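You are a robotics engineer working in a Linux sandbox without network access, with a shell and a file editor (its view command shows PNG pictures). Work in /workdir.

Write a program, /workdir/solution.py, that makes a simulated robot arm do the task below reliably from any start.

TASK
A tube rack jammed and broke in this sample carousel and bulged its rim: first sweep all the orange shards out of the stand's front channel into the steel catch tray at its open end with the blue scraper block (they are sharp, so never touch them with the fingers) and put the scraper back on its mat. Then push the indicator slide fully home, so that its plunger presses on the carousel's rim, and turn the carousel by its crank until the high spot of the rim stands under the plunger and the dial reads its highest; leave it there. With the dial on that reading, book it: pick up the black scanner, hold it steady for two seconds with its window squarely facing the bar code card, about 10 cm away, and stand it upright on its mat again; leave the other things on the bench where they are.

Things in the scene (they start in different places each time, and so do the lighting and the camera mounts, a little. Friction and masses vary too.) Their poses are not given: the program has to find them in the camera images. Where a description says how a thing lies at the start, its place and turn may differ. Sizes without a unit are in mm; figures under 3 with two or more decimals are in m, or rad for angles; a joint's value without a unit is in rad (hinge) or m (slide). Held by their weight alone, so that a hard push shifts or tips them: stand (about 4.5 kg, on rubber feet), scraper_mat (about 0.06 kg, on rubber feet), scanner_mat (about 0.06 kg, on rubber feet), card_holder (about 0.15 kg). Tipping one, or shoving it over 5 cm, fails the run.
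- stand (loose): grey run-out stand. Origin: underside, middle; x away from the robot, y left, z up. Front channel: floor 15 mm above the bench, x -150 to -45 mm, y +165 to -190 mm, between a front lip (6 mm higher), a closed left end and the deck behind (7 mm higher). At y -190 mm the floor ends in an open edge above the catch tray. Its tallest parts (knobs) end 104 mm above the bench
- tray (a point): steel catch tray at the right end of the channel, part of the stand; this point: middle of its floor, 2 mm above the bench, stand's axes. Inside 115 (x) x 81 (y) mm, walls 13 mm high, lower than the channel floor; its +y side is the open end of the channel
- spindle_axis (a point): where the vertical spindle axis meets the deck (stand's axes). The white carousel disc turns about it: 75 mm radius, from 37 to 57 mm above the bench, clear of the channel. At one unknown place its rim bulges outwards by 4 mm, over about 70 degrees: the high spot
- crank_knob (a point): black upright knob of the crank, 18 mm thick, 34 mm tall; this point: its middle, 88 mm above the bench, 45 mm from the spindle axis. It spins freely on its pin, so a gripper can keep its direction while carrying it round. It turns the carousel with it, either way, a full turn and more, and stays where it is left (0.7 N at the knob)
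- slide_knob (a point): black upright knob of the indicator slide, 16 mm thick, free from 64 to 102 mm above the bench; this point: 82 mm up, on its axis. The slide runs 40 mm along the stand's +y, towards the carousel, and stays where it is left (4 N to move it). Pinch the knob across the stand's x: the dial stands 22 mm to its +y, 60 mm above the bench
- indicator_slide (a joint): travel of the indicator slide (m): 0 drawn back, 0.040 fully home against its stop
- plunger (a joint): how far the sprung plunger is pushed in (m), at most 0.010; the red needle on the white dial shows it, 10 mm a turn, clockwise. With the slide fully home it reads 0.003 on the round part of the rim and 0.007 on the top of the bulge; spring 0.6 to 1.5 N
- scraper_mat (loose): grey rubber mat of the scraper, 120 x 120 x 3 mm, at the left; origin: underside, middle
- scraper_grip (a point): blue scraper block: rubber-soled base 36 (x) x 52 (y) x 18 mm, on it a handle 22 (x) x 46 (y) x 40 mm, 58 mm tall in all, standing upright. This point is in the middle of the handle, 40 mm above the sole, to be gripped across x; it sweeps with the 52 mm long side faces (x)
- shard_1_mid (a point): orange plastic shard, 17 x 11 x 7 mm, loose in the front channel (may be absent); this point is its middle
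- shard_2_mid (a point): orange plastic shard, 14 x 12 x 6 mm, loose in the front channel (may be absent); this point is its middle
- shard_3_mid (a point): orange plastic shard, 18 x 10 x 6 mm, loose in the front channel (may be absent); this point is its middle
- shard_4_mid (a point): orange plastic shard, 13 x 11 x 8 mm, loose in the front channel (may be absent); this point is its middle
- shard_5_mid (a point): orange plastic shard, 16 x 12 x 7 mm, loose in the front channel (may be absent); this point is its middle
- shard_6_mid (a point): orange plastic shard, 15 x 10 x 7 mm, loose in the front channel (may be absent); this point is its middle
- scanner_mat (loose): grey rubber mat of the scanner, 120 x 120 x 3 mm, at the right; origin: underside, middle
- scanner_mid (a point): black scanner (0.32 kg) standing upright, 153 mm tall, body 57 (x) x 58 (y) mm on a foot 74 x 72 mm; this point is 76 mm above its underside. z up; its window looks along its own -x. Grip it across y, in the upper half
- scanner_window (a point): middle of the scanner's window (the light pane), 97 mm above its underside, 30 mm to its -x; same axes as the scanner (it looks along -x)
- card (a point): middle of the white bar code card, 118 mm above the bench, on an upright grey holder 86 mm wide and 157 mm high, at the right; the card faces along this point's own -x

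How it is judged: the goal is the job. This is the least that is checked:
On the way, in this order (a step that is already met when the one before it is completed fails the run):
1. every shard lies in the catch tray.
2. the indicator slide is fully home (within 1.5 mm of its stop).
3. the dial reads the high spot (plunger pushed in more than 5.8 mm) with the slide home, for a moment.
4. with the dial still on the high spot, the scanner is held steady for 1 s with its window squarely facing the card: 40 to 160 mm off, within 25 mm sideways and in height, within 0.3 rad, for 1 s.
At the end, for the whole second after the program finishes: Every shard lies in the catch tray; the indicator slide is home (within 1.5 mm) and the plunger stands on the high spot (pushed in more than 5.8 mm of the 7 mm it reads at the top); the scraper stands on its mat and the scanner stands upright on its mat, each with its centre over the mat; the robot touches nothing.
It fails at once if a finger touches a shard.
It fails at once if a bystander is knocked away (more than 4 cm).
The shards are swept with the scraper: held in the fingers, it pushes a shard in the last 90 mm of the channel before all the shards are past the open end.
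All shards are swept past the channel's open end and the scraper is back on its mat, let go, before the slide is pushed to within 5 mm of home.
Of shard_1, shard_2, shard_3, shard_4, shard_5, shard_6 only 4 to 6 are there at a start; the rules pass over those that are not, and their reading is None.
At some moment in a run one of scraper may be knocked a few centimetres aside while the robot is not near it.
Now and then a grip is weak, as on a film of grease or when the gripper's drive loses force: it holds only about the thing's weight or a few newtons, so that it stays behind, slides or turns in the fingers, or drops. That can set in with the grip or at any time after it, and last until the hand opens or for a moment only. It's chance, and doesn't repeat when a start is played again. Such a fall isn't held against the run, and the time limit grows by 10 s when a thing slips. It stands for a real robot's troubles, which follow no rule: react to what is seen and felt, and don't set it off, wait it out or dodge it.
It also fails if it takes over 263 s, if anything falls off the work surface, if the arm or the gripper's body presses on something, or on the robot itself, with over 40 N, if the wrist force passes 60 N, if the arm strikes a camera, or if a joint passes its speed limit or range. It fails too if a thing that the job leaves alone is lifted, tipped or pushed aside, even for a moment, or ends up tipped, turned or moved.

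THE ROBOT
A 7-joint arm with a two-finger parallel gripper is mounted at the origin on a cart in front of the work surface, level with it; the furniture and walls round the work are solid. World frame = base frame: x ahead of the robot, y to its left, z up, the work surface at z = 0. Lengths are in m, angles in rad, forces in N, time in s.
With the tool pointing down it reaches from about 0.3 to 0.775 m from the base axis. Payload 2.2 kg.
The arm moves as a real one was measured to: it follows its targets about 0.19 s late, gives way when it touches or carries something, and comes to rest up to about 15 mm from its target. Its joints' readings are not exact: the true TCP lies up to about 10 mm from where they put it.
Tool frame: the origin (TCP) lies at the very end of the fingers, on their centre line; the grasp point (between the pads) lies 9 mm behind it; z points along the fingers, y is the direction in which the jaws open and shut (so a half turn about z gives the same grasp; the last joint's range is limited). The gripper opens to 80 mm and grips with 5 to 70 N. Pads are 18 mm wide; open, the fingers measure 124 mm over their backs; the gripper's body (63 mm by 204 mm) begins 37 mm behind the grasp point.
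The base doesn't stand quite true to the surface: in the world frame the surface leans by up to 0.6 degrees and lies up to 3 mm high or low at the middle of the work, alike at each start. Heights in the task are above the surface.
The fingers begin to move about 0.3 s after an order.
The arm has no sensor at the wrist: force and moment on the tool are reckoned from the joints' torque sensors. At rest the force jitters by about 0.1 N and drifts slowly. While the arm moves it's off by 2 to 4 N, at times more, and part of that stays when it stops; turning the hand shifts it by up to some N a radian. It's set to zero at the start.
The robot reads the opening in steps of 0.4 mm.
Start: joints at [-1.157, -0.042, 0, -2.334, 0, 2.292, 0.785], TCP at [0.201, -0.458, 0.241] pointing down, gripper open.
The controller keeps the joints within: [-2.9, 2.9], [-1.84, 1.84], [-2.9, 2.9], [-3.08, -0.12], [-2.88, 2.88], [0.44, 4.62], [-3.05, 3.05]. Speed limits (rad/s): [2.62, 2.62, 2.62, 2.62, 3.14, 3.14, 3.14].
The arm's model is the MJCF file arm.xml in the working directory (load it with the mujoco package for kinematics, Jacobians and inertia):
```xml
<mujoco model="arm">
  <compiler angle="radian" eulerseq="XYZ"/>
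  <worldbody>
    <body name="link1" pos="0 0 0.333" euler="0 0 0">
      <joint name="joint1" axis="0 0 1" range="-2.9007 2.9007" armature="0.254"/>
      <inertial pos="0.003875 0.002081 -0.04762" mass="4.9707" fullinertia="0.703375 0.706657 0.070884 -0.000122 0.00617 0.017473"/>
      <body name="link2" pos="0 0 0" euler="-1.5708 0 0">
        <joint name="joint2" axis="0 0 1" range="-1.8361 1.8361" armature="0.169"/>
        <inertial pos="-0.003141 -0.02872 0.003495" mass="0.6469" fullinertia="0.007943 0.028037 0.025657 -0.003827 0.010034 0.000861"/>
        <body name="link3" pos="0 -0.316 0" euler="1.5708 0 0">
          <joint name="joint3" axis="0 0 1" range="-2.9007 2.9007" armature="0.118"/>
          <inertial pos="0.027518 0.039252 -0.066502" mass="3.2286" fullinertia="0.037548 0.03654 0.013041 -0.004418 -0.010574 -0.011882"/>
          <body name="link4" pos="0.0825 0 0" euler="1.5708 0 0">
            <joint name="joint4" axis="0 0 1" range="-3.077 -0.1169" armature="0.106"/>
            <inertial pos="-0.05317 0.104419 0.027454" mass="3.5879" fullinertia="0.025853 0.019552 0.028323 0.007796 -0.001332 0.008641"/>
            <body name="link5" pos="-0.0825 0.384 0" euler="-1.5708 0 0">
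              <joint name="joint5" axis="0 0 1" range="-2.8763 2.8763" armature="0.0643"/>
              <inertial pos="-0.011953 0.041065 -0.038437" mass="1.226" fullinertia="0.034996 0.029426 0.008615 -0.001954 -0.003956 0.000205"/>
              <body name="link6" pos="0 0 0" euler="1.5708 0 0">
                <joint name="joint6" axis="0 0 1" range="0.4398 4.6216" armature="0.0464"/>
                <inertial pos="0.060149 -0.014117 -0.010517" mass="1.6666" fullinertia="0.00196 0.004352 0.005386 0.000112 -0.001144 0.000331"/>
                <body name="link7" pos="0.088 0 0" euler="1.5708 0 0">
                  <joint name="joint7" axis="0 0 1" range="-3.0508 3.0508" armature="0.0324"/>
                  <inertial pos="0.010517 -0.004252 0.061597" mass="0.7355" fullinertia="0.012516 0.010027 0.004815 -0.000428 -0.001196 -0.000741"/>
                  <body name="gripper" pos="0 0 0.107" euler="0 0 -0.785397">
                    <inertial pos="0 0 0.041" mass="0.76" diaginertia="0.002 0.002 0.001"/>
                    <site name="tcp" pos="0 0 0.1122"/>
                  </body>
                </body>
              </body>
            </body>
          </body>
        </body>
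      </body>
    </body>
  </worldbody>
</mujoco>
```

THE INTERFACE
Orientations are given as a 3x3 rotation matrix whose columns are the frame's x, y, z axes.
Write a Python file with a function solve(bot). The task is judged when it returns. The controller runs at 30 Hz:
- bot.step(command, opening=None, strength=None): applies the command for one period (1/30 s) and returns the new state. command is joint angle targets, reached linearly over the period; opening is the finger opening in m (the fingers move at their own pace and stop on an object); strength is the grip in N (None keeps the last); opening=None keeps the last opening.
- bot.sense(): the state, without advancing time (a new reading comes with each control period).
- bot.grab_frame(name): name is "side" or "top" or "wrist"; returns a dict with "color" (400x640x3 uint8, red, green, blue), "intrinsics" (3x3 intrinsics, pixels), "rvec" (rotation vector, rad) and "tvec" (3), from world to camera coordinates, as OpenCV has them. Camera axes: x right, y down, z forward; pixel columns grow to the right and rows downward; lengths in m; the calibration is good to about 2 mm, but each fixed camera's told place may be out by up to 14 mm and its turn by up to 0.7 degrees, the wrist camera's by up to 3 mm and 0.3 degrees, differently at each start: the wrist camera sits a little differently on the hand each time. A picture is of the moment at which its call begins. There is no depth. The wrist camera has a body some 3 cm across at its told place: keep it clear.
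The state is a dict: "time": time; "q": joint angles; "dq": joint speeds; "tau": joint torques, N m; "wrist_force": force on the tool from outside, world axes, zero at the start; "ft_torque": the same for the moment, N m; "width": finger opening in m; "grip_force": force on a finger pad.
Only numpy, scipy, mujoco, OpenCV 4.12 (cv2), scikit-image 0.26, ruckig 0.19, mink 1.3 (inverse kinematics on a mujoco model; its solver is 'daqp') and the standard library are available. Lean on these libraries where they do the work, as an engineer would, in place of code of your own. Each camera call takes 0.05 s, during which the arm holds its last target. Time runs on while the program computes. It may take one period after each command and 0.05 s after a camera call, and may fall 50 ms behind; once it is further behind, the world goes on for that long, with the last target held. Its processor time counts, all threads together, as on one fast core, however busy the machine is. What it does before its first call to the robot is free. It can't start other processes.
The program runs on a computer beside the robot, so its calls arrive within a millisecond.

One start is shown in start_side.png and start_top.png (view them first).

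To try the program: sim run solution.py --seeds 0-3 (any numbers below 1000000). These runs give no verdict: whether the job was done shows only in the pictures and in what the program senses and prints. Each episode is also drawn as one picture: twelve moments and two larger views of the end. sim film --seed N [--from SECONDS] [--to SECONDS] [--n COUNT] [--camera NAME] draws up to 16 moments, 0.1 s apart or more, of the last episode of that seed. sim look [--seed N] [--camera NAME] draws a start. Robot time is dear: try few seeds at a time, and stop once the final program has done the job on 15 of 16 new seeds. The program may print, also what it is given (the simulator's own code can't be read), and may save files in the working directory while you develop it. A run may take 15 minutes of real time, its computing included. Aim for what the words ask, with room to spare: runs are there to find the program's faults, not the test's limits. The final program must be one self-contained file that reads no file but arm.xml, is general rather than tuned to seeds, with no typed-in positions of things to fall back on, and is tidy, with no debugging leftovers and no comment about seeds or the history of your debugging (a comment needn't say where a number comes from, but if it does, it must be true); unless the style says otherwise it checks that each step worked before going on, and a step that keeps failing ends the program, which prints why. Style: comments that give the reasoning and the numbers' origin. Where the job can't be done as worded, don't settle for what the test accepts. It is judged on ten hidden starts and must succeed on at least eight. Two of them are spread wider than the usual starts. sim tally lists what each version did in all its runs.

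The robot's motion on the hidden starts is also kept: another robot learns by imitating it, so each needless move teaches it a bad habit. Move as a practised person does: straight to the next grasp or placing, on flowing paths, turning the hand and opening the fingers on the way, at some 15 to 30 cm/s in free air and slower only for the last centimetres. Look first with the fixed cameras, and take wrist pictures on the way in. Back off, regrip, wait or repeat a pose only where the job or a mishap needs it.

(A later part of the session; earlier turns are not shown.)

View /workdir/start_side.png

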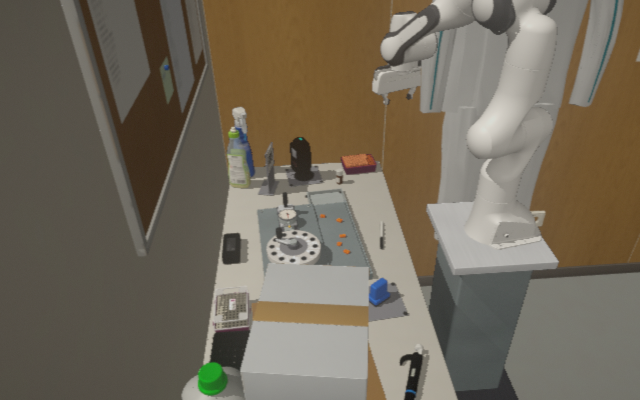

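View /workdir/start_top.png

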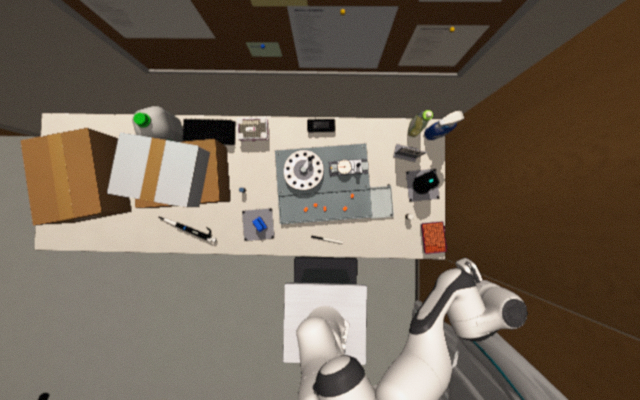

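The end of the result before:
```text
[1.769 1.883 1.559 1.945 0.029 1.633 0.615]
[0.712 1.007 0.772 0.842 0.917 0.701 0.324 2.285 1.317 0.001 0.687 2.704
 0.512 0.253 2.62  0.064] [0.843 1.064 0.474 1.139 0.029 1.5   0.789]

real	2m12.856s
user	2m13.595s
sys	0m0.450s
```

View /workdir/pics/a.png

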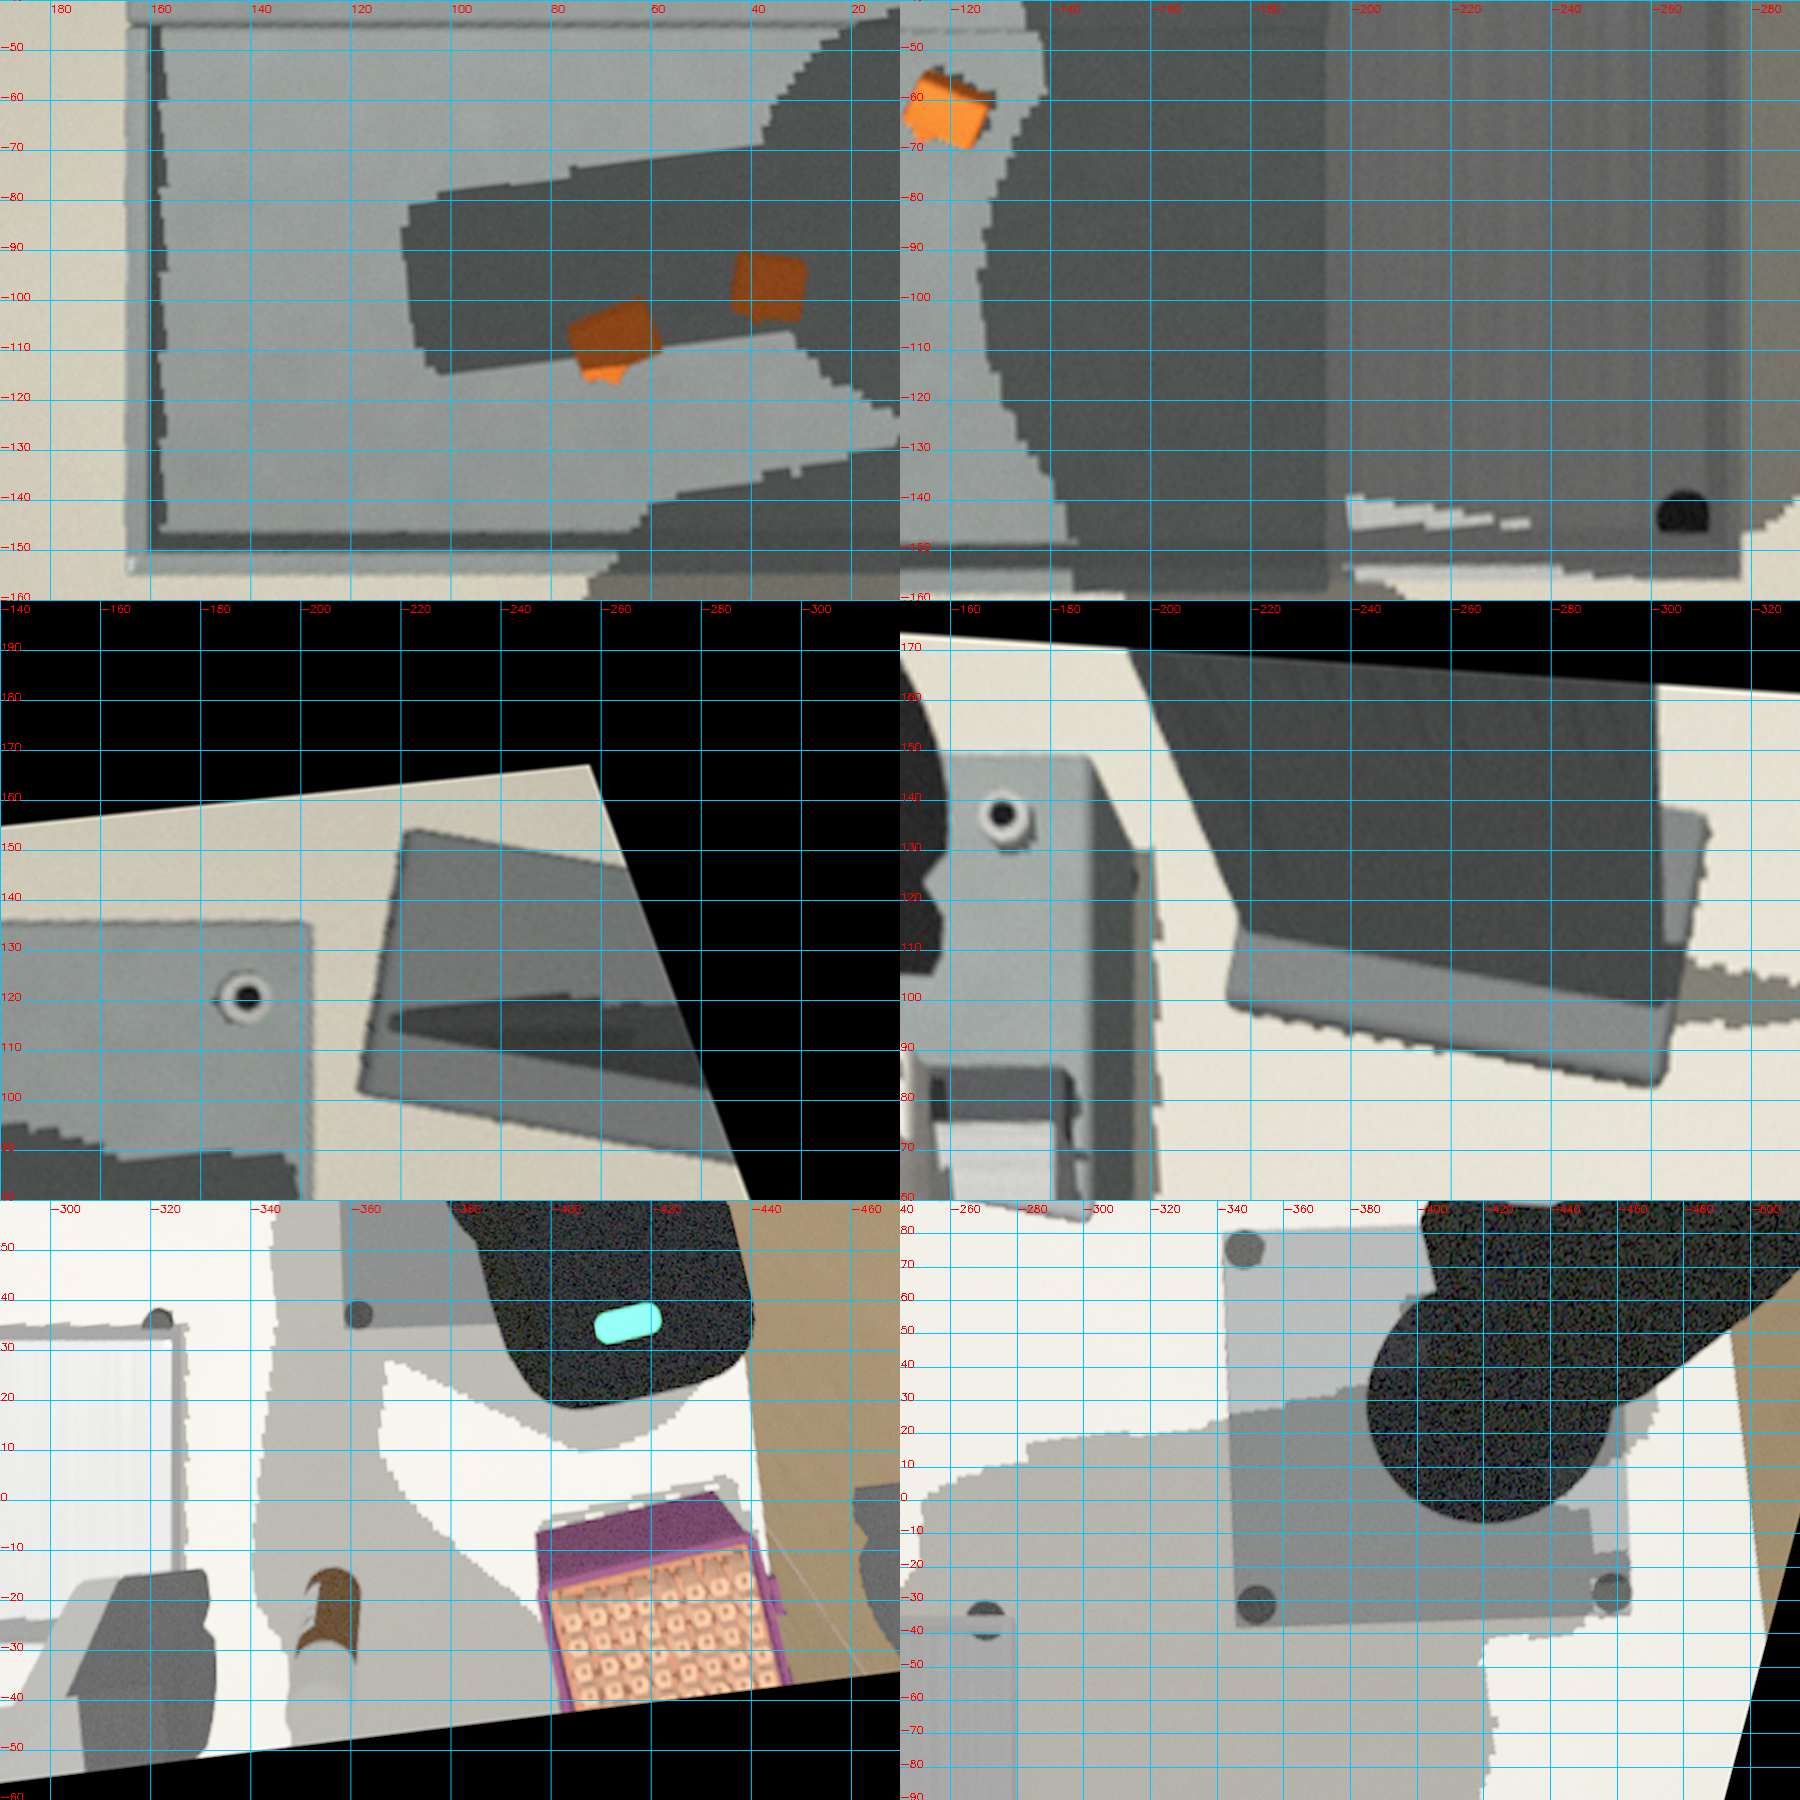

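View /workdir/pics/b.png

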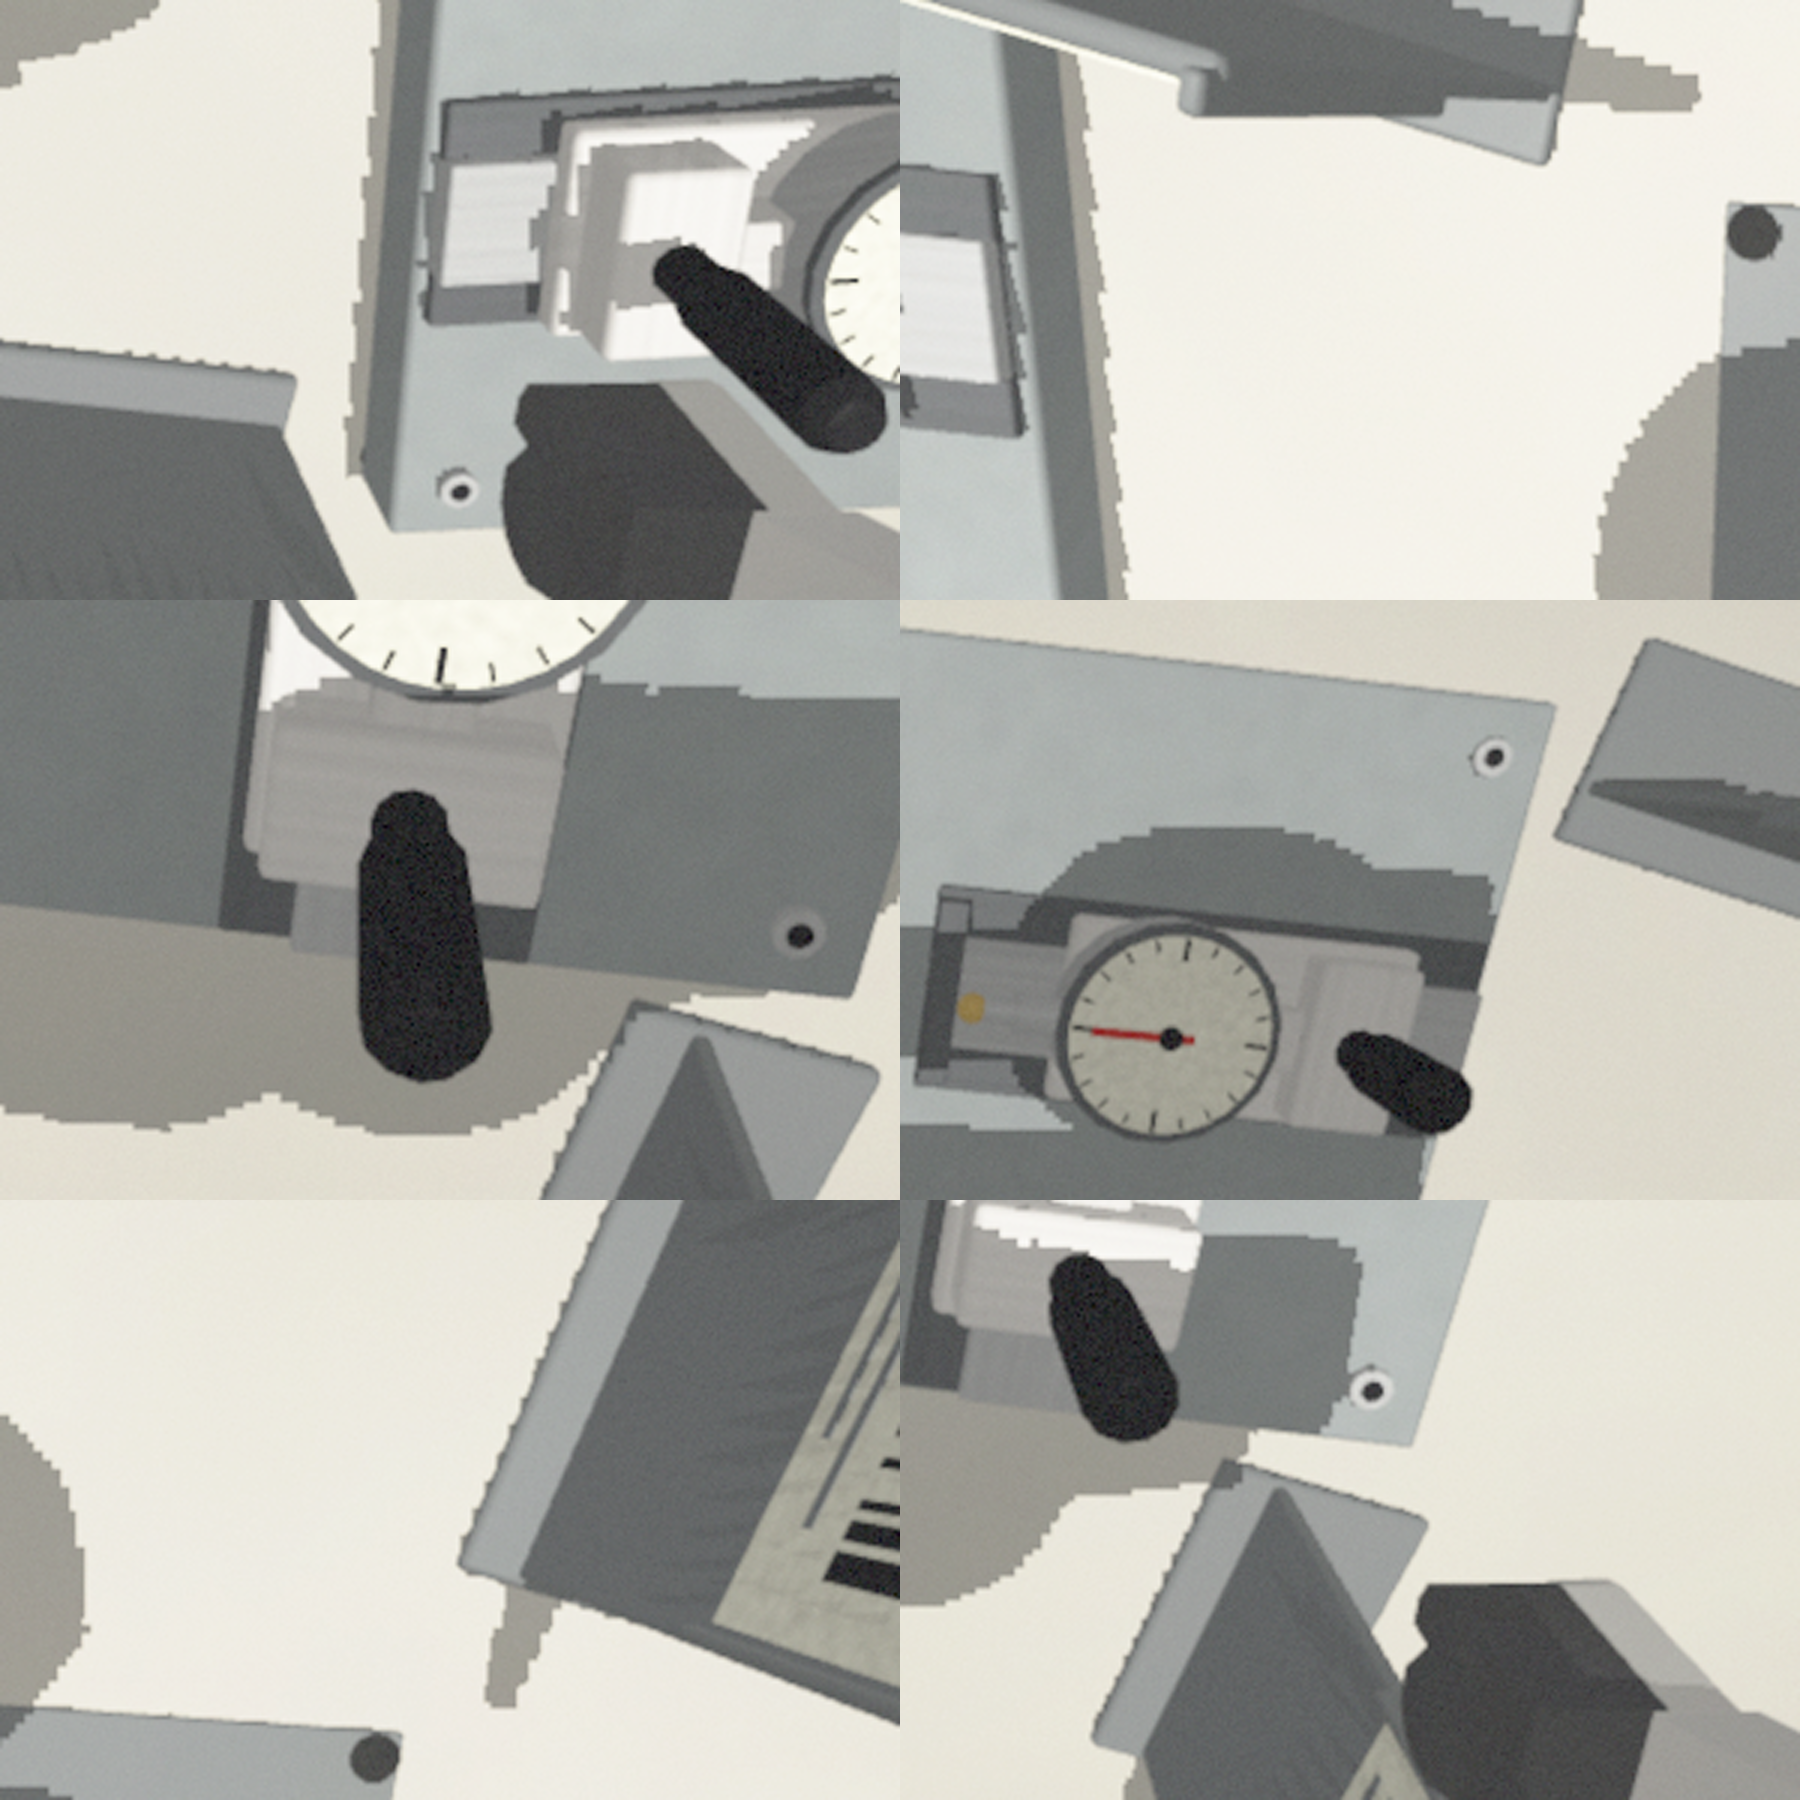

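```bash
cd /workdir; mkdir -p src; cat > src/a_head.py <<'E'
"""Sweep the shards, gauge the carousel's high spot and book the reading.

All planning is done in the stand's frame (x away from the robot, y left, z up from the bench).
The top camera gives a first plan of the bench. On the way in, wrist pictures of the stand's
screws and holes calibrate arm, camera and stand against each other, to about a millimetre.
A hand pose is (x, y, z, yaw) of the TCP, pointing down; yaw is the heading of the tool's x axis,
the side on which the wrist camera sits. The jaws close at right angles to it.

Numbers marked "task" are from the task description, those marked "measured" from wrist pictures
or logged motions of this cell. Lengths are in m, angles in rad.
"""
from collections import deque

import cv2
import mink
import mujoco
import numpy as np
from ruckig import InputParameter, Ruckig, Trajectory
from scipy.optimize import least_squares
from scipy.spatial.transform import Rotation

cv2.setNumThreads(1)                    # processor time counts over all threads

# Stand, task.
FLOOR_Z, DECK_Z, DISC_Z, KNOB_TOP = 0.015, 0.022, 0.057, 0.104
CHANNEL_X = (-0.150, -0.045)
CHANNEL_Y = (-0.190, 0.165)             # open end, closed end
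DISC_RADIUS, BULGE, BULGE_HALF_ARC = 0.075, 0.004, np.radians(35)
CRANK_RADIUS, SLIDE_TRAVEL = 0.045, 0.040
DIAL_TURN, DIAL_ROUND, DIAL_HIGH = 0.010, 0.003, 0.007
# Stand, measured. The dial's hub and the slide's knob are given for the slide drawn back.
SPINDLE = np.array([0.045, 0.060])
SCREWS = np.array([[x, y, 0.0245] for x in (-0.030, 0.120) for y in (-0.175, 0.155)])
HOLE_RING, HOLE_PITCH = 0.060, np.pi / 6
HUB = np.array([0.045, -0.0967, 0.060])
SLIDE_KNOB = np.array([0.045, -0.148])
RAIL_Z = 0.032
# Loose things, task.
MAT_Z = 0.003
SCRAPER_BASE = np.array([0.036, 0.052, 0.018])
SCRAPER_HANDLE = np.array([0.022, 0.046, 0.058])    # its z is the overall height
SCANNER_HEIGHT, SCANNER_WIDTH, SCANNER_FOOT = 0.153, 0.058, 0.037   # the foot's radius
WINDOW_AHEAD, WINDOW_Z = 0.030, 0.097
CARD_Z, HOLDER_HEIGHT, HOLDER_HALF_WIDTH = 0.118, 0.157, 0.043
# Gripper, task.
PAD_OFFSET = 0.009                      # from the TCP back to the grasp point
BODY_HALF = np.array([0.032, 0.102])


class Failure(Exception):
    """A step that could not be completed; the message says why."""


def wrap(angle, period=2 * np.pi):
    return (angle + period / 2) % period - period / 2


def heading(angle):
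    return np.stack([np.cos(angle), np.sin(angle)], axis=-1)


def rot_z(angle):
    c, s = np.cos(angle), np.sin(angle)
    return np.array([[c, -s, 0], [s, c, 0], [0, 0, 1]])


def tool_down(yaw):
    return rot_z(yaw) * [1, -1, -1]


def place(points, pose):
    """Points given in a thing's own frame, with the thing at pose (x, y, yaw)."""
    return points @ rot_z(pose[2]).T + [pose[0], pose[1], 0]


def at_height(xy, z):
    return np.concatenate([xy, np.broadcast_to(z, np.shape(xy)[:-1])[..., None]], axis=-1)


def rectangle(x0, x1, y0, y1, z):
    """Corners, anticlockwise from above."""
    return np.array([[x0, y0, z], [x1, y0, z], [x1, y1, z], [x0, y1, z]])


def holes(phase):
    return at_height(SPINDLE + HOLE_RING * heading(phase + HOLE_PITCH * np.arange(12)), DISC_Z)


E
cat > src/b_view.py <<'E'
# ---------------------------------------------------------------- pictures

class View:
    """A picture and its camera; `axes` (as columns) and `origin` are in the working frame."""

    def __init__(self, color, intrinsics, axes, origin):
        self.color, self.intrinsics, self.axes, self.origin = color, intrinsics, axes, origin
        self.grey = cv2.cvtColor(color, cv2.COLOR_RGB2GRAY)

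    @classmethod
    def as_told(cls, frame):
        axes = cv2.Rodrigues(frame["rvec"])[0].T
        return cls(frame["color"], frame["intrinsics"], axes, -axes @ frame["tvec"])

    def seen_from(self, pose):
        """The same view, in the frame of a thing that stands at pose (x, y, yaw)."""
        back = rot_z(-pose[2])
        return View(self.color, self.intrinsics, back @ self.axes,
                    back @ (self.origin - [pose[0], pose[1], 0]))

    def project(self, points):
        pixels = (points - self.origin) @ (self.axes @ self.intrinsics.T)
        return pixels[..., :2] / pixels[..., 2:]

    def on_plane(self, pixels, z):
        """The xy at which the pixels' rays meet the height z."""
        rays = at_height(np.asarray(pixels, float), 1.0) @ (self.axes @ np.linalg.inv(self.intrinsics)).T
        return self.origin[:2] + rays[..., :2] * ((z - self.origin[2]) / rays[..., 2])[..., None]

    def sample(self, image, points):
        """Values of `image` at a 2-D array of points; zero outside the picture."""
        return cv2.remap(image, self.project(points).astype(np.float32), None, cv2.INTER_LINEAR)

    def log_grey(self, blur):
        """Differences of logs are contrasts, the same in light and in shadow."""
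        return np.log(cv2.GaussianBlur(self.grey.astype(np.float32), (0, 0), blur) + 10)

    def tinted(self, colour):
        """Mask of one vivid colour. Ratios of the channels hold in shadow too."""
        r, g, b = cv2.split(self.color.astype(np.float32))
        if colour == "blue":
            mask = (b > 2.0 * r + 15) & (b > 1.25 * g)
        elif colour == "orange":
            mask = (r > 1.9 * b + 15) & (r > 1.15 * g) & (g > 1.25 * b)
        elif colour == "red":
            mask = (r > 2.0 * g + 10) & (r > 2.0 * b + 10) & (g < 1.5 * b + 8)
        else:                           # the cyan lamp on top of the scanner
            mask = (g > 1.3 * r + 30) & (b > 1.3 * r + 20) & (g > 0.9 * b) & (g > 110)
        return mask.astype(np.uint8)


# The fingers fill the wrist picture below this row (measured).
FINGER_ROW = 318


def in_clear_sight(pixels, margin=2):
    u, v = pixels[..., 0], pixels[..., 1]
    return (u > margin) & (u < 639 - margin) & (v > margin) & (v < FINGER_ROW - margin)


def blobs(mask, least_area):
    """The pixels (column, row) of each patch in the mask, largest first."""
    count, labels, stats, _ = cv2.connectedComponentsWithStats(mask)
    found = []
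    for label in 1 + np.argsort(-stats[1:, cv2.CC_STAT_AREA]):
        left, top, width, height, area = stats[label]
        if area >= least_area:
            found.append(np.argwhere(labels[top:top + height, left:left + width].T == label) + [left, top])
    return found


def dark_spots(view):
    """Centres and diameters, in pixels, of round black marks: holes, screw heads, the dial's hub."""
    spots = []
    for size in (17, 71):               # small marks need a small neighbourhood, holes a large one
        ground = cv2.morphologyEx(view.grey, cv2.MORPH_CLOSE, np.ones((size, size), np.uint8))
        mask = (view.grey < 0.45 * ground).astype(np.uint8)
        for outline in cv2.findContours(mask, cv2.RETR_LIST, cv2.CHAIN_APPROX_NONE)[0]:
            if not 8 <= len(outline) <= 250:
                continue
            centre, axes, _ = cv2.fitEllipse(outline)
            fill = cv2.contourArea(outline) / max(np.pi / 4 * axes[0] * axes[1], 1)
            is_new = all(np.hypot(*np.subtract(centre, s[:2])) > 4 for s in spots)
            if is_new and min(axes) > 0.65 * max(axes) and abs(fill - 1) < 0.07:
                spots.append((*centre, max(axes) + 1))
    spots = np.reshape(spots, (-1, 3))
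    return spots[in_clear_sight(spots, spots[:, 2] / 2)]


# ---------------------------------------------------------------- the plan from the top camera

def edges(corners, sides=range(4), spacing=0.015):
    """Pairs of neighbouring points along the sides of a four-cornered face."""
    pairs = []
    for side in sides:
        start, run = corners[side], corners[(side + 1) % 4] - corners[side]
        length = np.linalg.norm(run)
        count = int(np.ceil(length / spacing))
        for share in (np.arange(count) + 0.5) / count:
            pairs.append([start + share * run, start + (share + 0.001 / length) * run])
    return np.array(pairs)


# Outlines of faces that are darker than what lies round them (measured). The holder's frame is
# under the card: its foot, less the side that the panel hides, and the panel itself.
STAND_OUTLINE = edges(rectangle(-0.155, 0.135, -0.190, 0.170, 0.020))
MAT_OUTLINE = edges(rectangle(-0.06, 0.06, -0.06, 0.06, MAT_Z))
HOLDER_OUTLINE = np.concatenate([
    edges(rectangle(-0.012, 0.042, -0.045, 0.045, 0.004), (1, 2, 3), 0.010),
    edges(np.array([[0.002, y * HOLDER_HALF_WIDTH, z] for y, z in
                    ((-1, 0.004), (-1, HOLDER_HEIGHT), (1, HOLDER_HEIGHT), (1, 0.004))]))])


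def match_outline(view, outline, centre, reach):
    """The pose (x, y, yaw), within `reach` of `centre`, at which the outline lies best on edges.

    Also returns the score, from 0 (no edge) to 1 (a clear edge all round).
    """
    level = view.log_grey(0.8)
    slope = np.dstack([cv2.Sobel(level, -1, 1, 0), cv2.Sobel(level, -1, 0, 1)]) / 8
    step = np.array([0.006, 0.006, 0.008 / np.abs(outline[..., :2]).max()])
    best, reach = np.array(centre, float), np.array(reach, float)
    for _ in range(4):                  # each grid three times finer than the last
        xs, ys, yaws = (c + s * np.arange(-round(r / s), round(r / s) + 1)
                        for c, r, s in zip(best, reach, step))
        shifts = at_height(np.stack(np.meshgrid(xs, ys), -1).reshape(-1, 1, 2), 0)
        scores = []
        for yaw in yaws:
            along = np.diff(view.project(place(outline, (*best[:2], yaw))), axis=1)[:, 0]
            along /= np.linalg.norm(along, axis=1, keepdims=True)
            seen = view.sample(slope, shifts + place(outline[:, 0], (0, 0, yaw)))
            outward = seen[..., 1] * along[:, 0] - seen[..., 0] * along[:, 1]
            scores.append(np.mean(outward / (np.abs(outward) + 0.05), axis=1))
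        k, i = np.unravel_index(np.argmax(scores), np.shape(scores))
        best, reach, step = np.r_[shifts[i, 0, :2], yaws[k]], step, step / 3
    return best, np.max(scores)


def find_hole_ring(view):
    """Centre and phase of the carousel's ring of 12 black holes, anywhere in the arm's reach."""
    cell = 0.002
    grid = np.stack(np.meshgrid(np.arange(0.25, 0.90, cell), np.arange(-0.45, 0.45, cell)), -1)
    plan = view.sample(view.log_grey(0.6), at_height(grid, DISC_Z))
    offsets = np.stack(np.meshgrid(*[np.arange(-40, 41) * cell] * 2), -1)
    # The 12th harmonic round the ring: its size finds the centre, its angle the phase.
    ring = np.abs(np.linalg.norm(offsets, axis=-1) - HOLE_RING) < 0.005
    wave = ring * np.exp(12j * np.arctan2(offsets[..., 1], offsets[..., 0])) / ring.sum()
    response = -(cv2.filter2D(plan, -1, wave.real) + 1j * cv2.filter2D(plan, -1, wave.imag))
    peak = np.unravel_index(np.argmax(np.abs(response)), response.shape)
    if abs(response[peak]) < 0.1:
        raise Failure("the top camera does not show the carousel")
    return grid[peak], np.angle(response[peak]) / 12


def find_stand(view):
    """The stand's pose (x, y, yaw) in the view's frame, and the phase of the holes on the stand."""
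    spindle, phase = find_hole_ring(view)
    outline = STAND_OUTLINE - [*SPINDLE, 0]
    pose, score = match_outline(view, outline, (*spindle, 0), (0.006, 0.006, 0.8))
    if score < 0.2:
        raise Failure("the top camera does not show the stand's outline")
    return np.r_[place(-at_height(SPINDLE, 0), pose)[:2], pose[2]], phase - pose[2]


def find_crank(view):
    """The crank's angle: where on its circle a black upright cylinder is seen; None if nowhere."""
    angles = np.radians(np.arange(360))
    body = at_height(np.tile(0.007 * heading(np.arange(8) * np.pi / 4), (3, 1)),
                     np.repeat([0.080, 0.090, 0.100], 8))
    points = at_height(SPINDLE + CRANK_RADIUS * heading(angles), 0)[:, None] + body
    light = view.sample(255 - view.grey, points).mean(axis=1)   # outside the picture counts as white
    light = 255 - light
    least = light.min()
    if least > 0.5 * np.median(light):
        return None
    # The darkest stretch has a flat bottom; take its middle.
    near = wrap(angles - angles[np.argmin(light)])
    bottom = (np.abs(near) < 0.25) & (light < least + 0.1 * (np.median(light) - least))
    return angles[np.argmin(light)] + near[bottom].mean()


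# ---------------------------------------------------------------- loose things

def box_corners(size, bottom, bevel=0.002):
    """Corners of an upright box with its upright edges bevelled."""
    x, y = size[:2] / 2
    return np.array([[sx * (x - dx), sy * (y - dy), z] for sx in (-1, 1) for sy in (-1, 1)
                     for dx, dy in ((bevel, 0), (0, bevel)) for z in (bottom, size[2] - bevel / 2)])


# The blue parts of the scraper: its rubber sole, 3 mm thick (measured), is black.
SCRAPER_PARTS = (box_corners(SCRAPER_BASE, 0.003), box_corners(SCRAPER_HANDLE, SCRAPER_BASE[2]))


def ground_height(xy):
    """What the scraper stands on at this place: the channel's floor, or else its mat."""
    in_channel = CHANNEL_X[0] < xy[0] < CHANNEL_X[1] and CHANNEL_Y[0] < xy[1] < CHANNEL_Y[1]
    return FLOOR_Z if in_channel else MAT_Z


def outside_of(corners, pixels):
    """How far each pixel lies outside the convex hull of the corners (negative: inside)."""
    hull = corners[cv2.convexHull(corners.astype(np.float32), returnPoints=False)[:, 0]]
    run = np.roll(hull, -1, axis=0) - hull
    normals = run[:, ::-1] * [1, -1] / np.linalg.norm(run, axis=1, keepdims=True)
    return (pixels @ normals.T - np.sum(hull * normals, axis=1)).max(axis=1)


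def find_scraper(view, near, reach, from_wrist):
    """Pose (x, y, yaw) of the upright scraper, fitted to the blue outline; None if there is none.

    The yaw is that of the hand that grips it, so its long side lies along the heading.
    """
    pixel = np.linalg.norm(view.origin - [*near[:2], 0.03]) / view.intrinsics[0, 0]
    for patch in blobs(view.tinted("blue"), 0.0008 / pixel ** 2):   # under half the base's area
        centre = view.on_plane(patch.mean(axis=0), 0.035)
        if np.linalg.norm(centre - near[:2]) < reach:
            break
    else:
        return None
    mask = np.zeros_like(view.grey)
    mask[patch[:, 1], patch[:, 0]] = 1
    outline = cv2.findContours(mask, cv2.RETR_EXTERNAL, cv2.CHAIN_APPROX_NONE)[0][0][:, 0]
    if from_wrist:
        visible = in_clear_sight(outline)
        if visible.mean() < 0.7:
            return None
        outline = outline[visible]
    outline = outline[::max(1, len(outline) // 60)]
    lift = [0, 0, ground_height(centre)]

    def misfit(pose):
        parts = [view.project(place(part, pose + [0, 0, np.pi / 2]) + lift) for part in SCRAPER_PARTS]
        return np.minimum(*(outside_of(part, outline) for part in parts)) + 0.5   # pixel centres

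    def fit(yaw):
        return least_squares(misfit, np.r_[centre, yaw], loss="soft_l1", x_scale=[0.01, 0.01, 0.3],
                             xtol=1e-3, ftol=1e-3, max_nfev=12)

    # The outline's own long axis is the second guess, in case the block has been turned.
    flat = view.on_plane(patch, 0.035)
    long_axis = np.linalg.eigh(np.cov(flat.T))[1][:, 1]
    best = min(fit(near[2]), fit(np.arctan2(long_axis[1], long_axis[0])), key=lambda f: f.cost)
    if np.mean(np.abs(best.fun)) * pixel > (0.0015 if from_wrist else 0.004):
        return None
    return np.r_[best.x[:2], wrap(best.x[2], np.pi)]


def find_shards(view):
    """Points (x, y) that cover whatever is orange in the channel."""
    found = [np.empty((0, 2))]
    pixel = (view.origin[2] - FLOOR_Z) / view.intrinsics[0, 0]
    for patch in blobs(view.tinted("orange"), max(2, 0.003 ** 2 / pixel ** 2)):
        points = view.on_plane(patch[::max(1, len(patch) // 150)], FLOOR_Z + 0.004)
        x, y = points.mean(axis=0)
        if CHANNEL_X[0] - 0.005 < x < CHANNEL_X[1] + 0.005 and CHANNEL_Y[0] < y < CHANNEL_Y[1]:
            found.append(points)
    return found[1:]


def find_lamp(view, near, reach):
    """The scanner's lamp, as points (x, y) at the height of its top; None if it is not seen."""
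    for patch in blobs(view.tinted("cyan"), 2):
        points = view.on_plane(patch, SCANNER_HEIGHT)
        if np.linalg.norm(points.mean(axis=0) - near) < reach:
            return points
    return None


E
cat > dev/t_top.py <<'E'
import time,glob
from util import *
exec(open('src/a_head.py').read()+open('src/b_view.py').read())
L=[];S=[]
def draw(im,v,P,c,sc,o):
    for p in (v.project(P)+.5-o)*sc-.5: cv2.circle(im,(int(p[0]),int(p[1])),1,c,-1)
for i in range(12):
    s,fr=pickle.load(open(f'data/s{i}.pkl','rb'));t0=time.time()
    v=View.as_told(fr['top']);st,ph=find_stand(v);v=v.seen_from(st);t1=time.time()
    sc=find_scraper(v,np.array([-.1,.3,0]),.25,False);t2=time.time()
    mat,ms=match_outline(v,MAT_OUTLINE,(*sc[:2],0),(.06,.06,np.pi/4));t3=time.time()
    lamp=find_lamp(v,[0,-.4],.3).mean(0);cr=find_crank(v);sh=find_shards(v);t4=time.time()
    cd,cs=match_outline(v,HOLDER_OUTLINE,(.15,-.29,0),(.12,.16,.8));t5=time.time()
    print(i,st,'ph %.0f cr %.0f'%(np.degrees(ph),np.degrees(cr)),'scr',sc,'mat',mat,'%.2f'%ms,'lamp',lamp,len(sh),'card',cd,'%.2f'%cs,np.diff([t0,t1,t2,t3,t4,t5]).round(2))
    im=cv2.resize(v.color[100:270,200:470],None,fx=3,fy=3,interpolation=cv2.INTER_CUBIC);o=np.array([200,100])
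    for P in (STAND_OUTLINE[:,0],place(MAT_OUTLINE[:,0],mat),place(HOLDER_OUTLINE[:,0],cd),holes(ph),*[place(p,sc+[0,0,np.pi/2]) for p in SCRAPER_PARTS],at_height(np.array([p.mean(0) for p in sh]),.02),at_height(SPINDLE+.045*heading(np.array([cr])),.1)): draw(im,v,P,(255,0,0),3,o)
    L.append(im)
save('t1',grid(L[:6],2));save('t2',grid(L[6:],2))
E
python dev/t_top.py
```

View /workdir/pics/t1.png

View /workdir/pics/t2.png

```text
0 [ 0.5712  0.035  -0.1292] ph 17 cr 23 scr [-0.2556  0.2886  0.3799] mat [-0.2496  0.2862  0.2963] 0.74 lamp [ 0.038 -0.412] 6 card [ 0.1058 -0.2529 -0.2173] 0.75 [0.12 0.06 0.04 0.02 0.18]
1 [0.5582 0.0366 0.1079] ph -13 cr 344 scr [-0.1882  0.3154  0.2923] mat [-0.1848  0.3303 -0.1086] 0.76 lamp [-0.0727 -0.3637] 6 card [ 0.0673 -0.3076 -0.158 ] 0.78 [0.1  0.05 0.04 0.02 0.19]
2 [ 0.549  -0.0233 -0.1079] ph -0 cr 9 scr [-0.1744  0.2776  0.5811] mat [-0.1688  0.2633  0.2469] 0.68 lamp [ 0.0886 -0.3153] 5 card [ 0.1827 -0.1678 -0.1844] 0.81 [0.1  0.05 0.04 0.02 0.18]
3 [0.5391 0.0543 0.077 ] ph -9 cr 336 scr [-0.1912  0.2697  0.0582] mat [-0.179   0.2795  0.0494] 0.59 lamp [-0.0142 -0.4225] 5 card [ 0.1111 -0.3116 -0.4412] 0.76 [0.09 0.03 0.04 0.02 0.16]
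4 [ 0.5466 -0.0055 -0.1079] ph 4 cr 5 scr [-0.2343  0.28   -0.2197] mat [-0.225   0.274   0.0988] 0.67 lamp [ 0.012  -0.3475] 4 card [ 0.1378 -0.2413  0.0066] 0.79 [0.09 0.03 0.04 0.02 0.17]
Traceback (most recent call last):
  File "/workdir/dev/t_top.py", line 9, in <module>
    v=View.as_told(fr['top']);st,ph=find_stand(v);v=v.seen_from(st);t1=time.time()
                                    ~~~~~~~~~~^^^
  File "<string>", line 249, in find_stand
Failure: the top camera does not show the stand's outline
```

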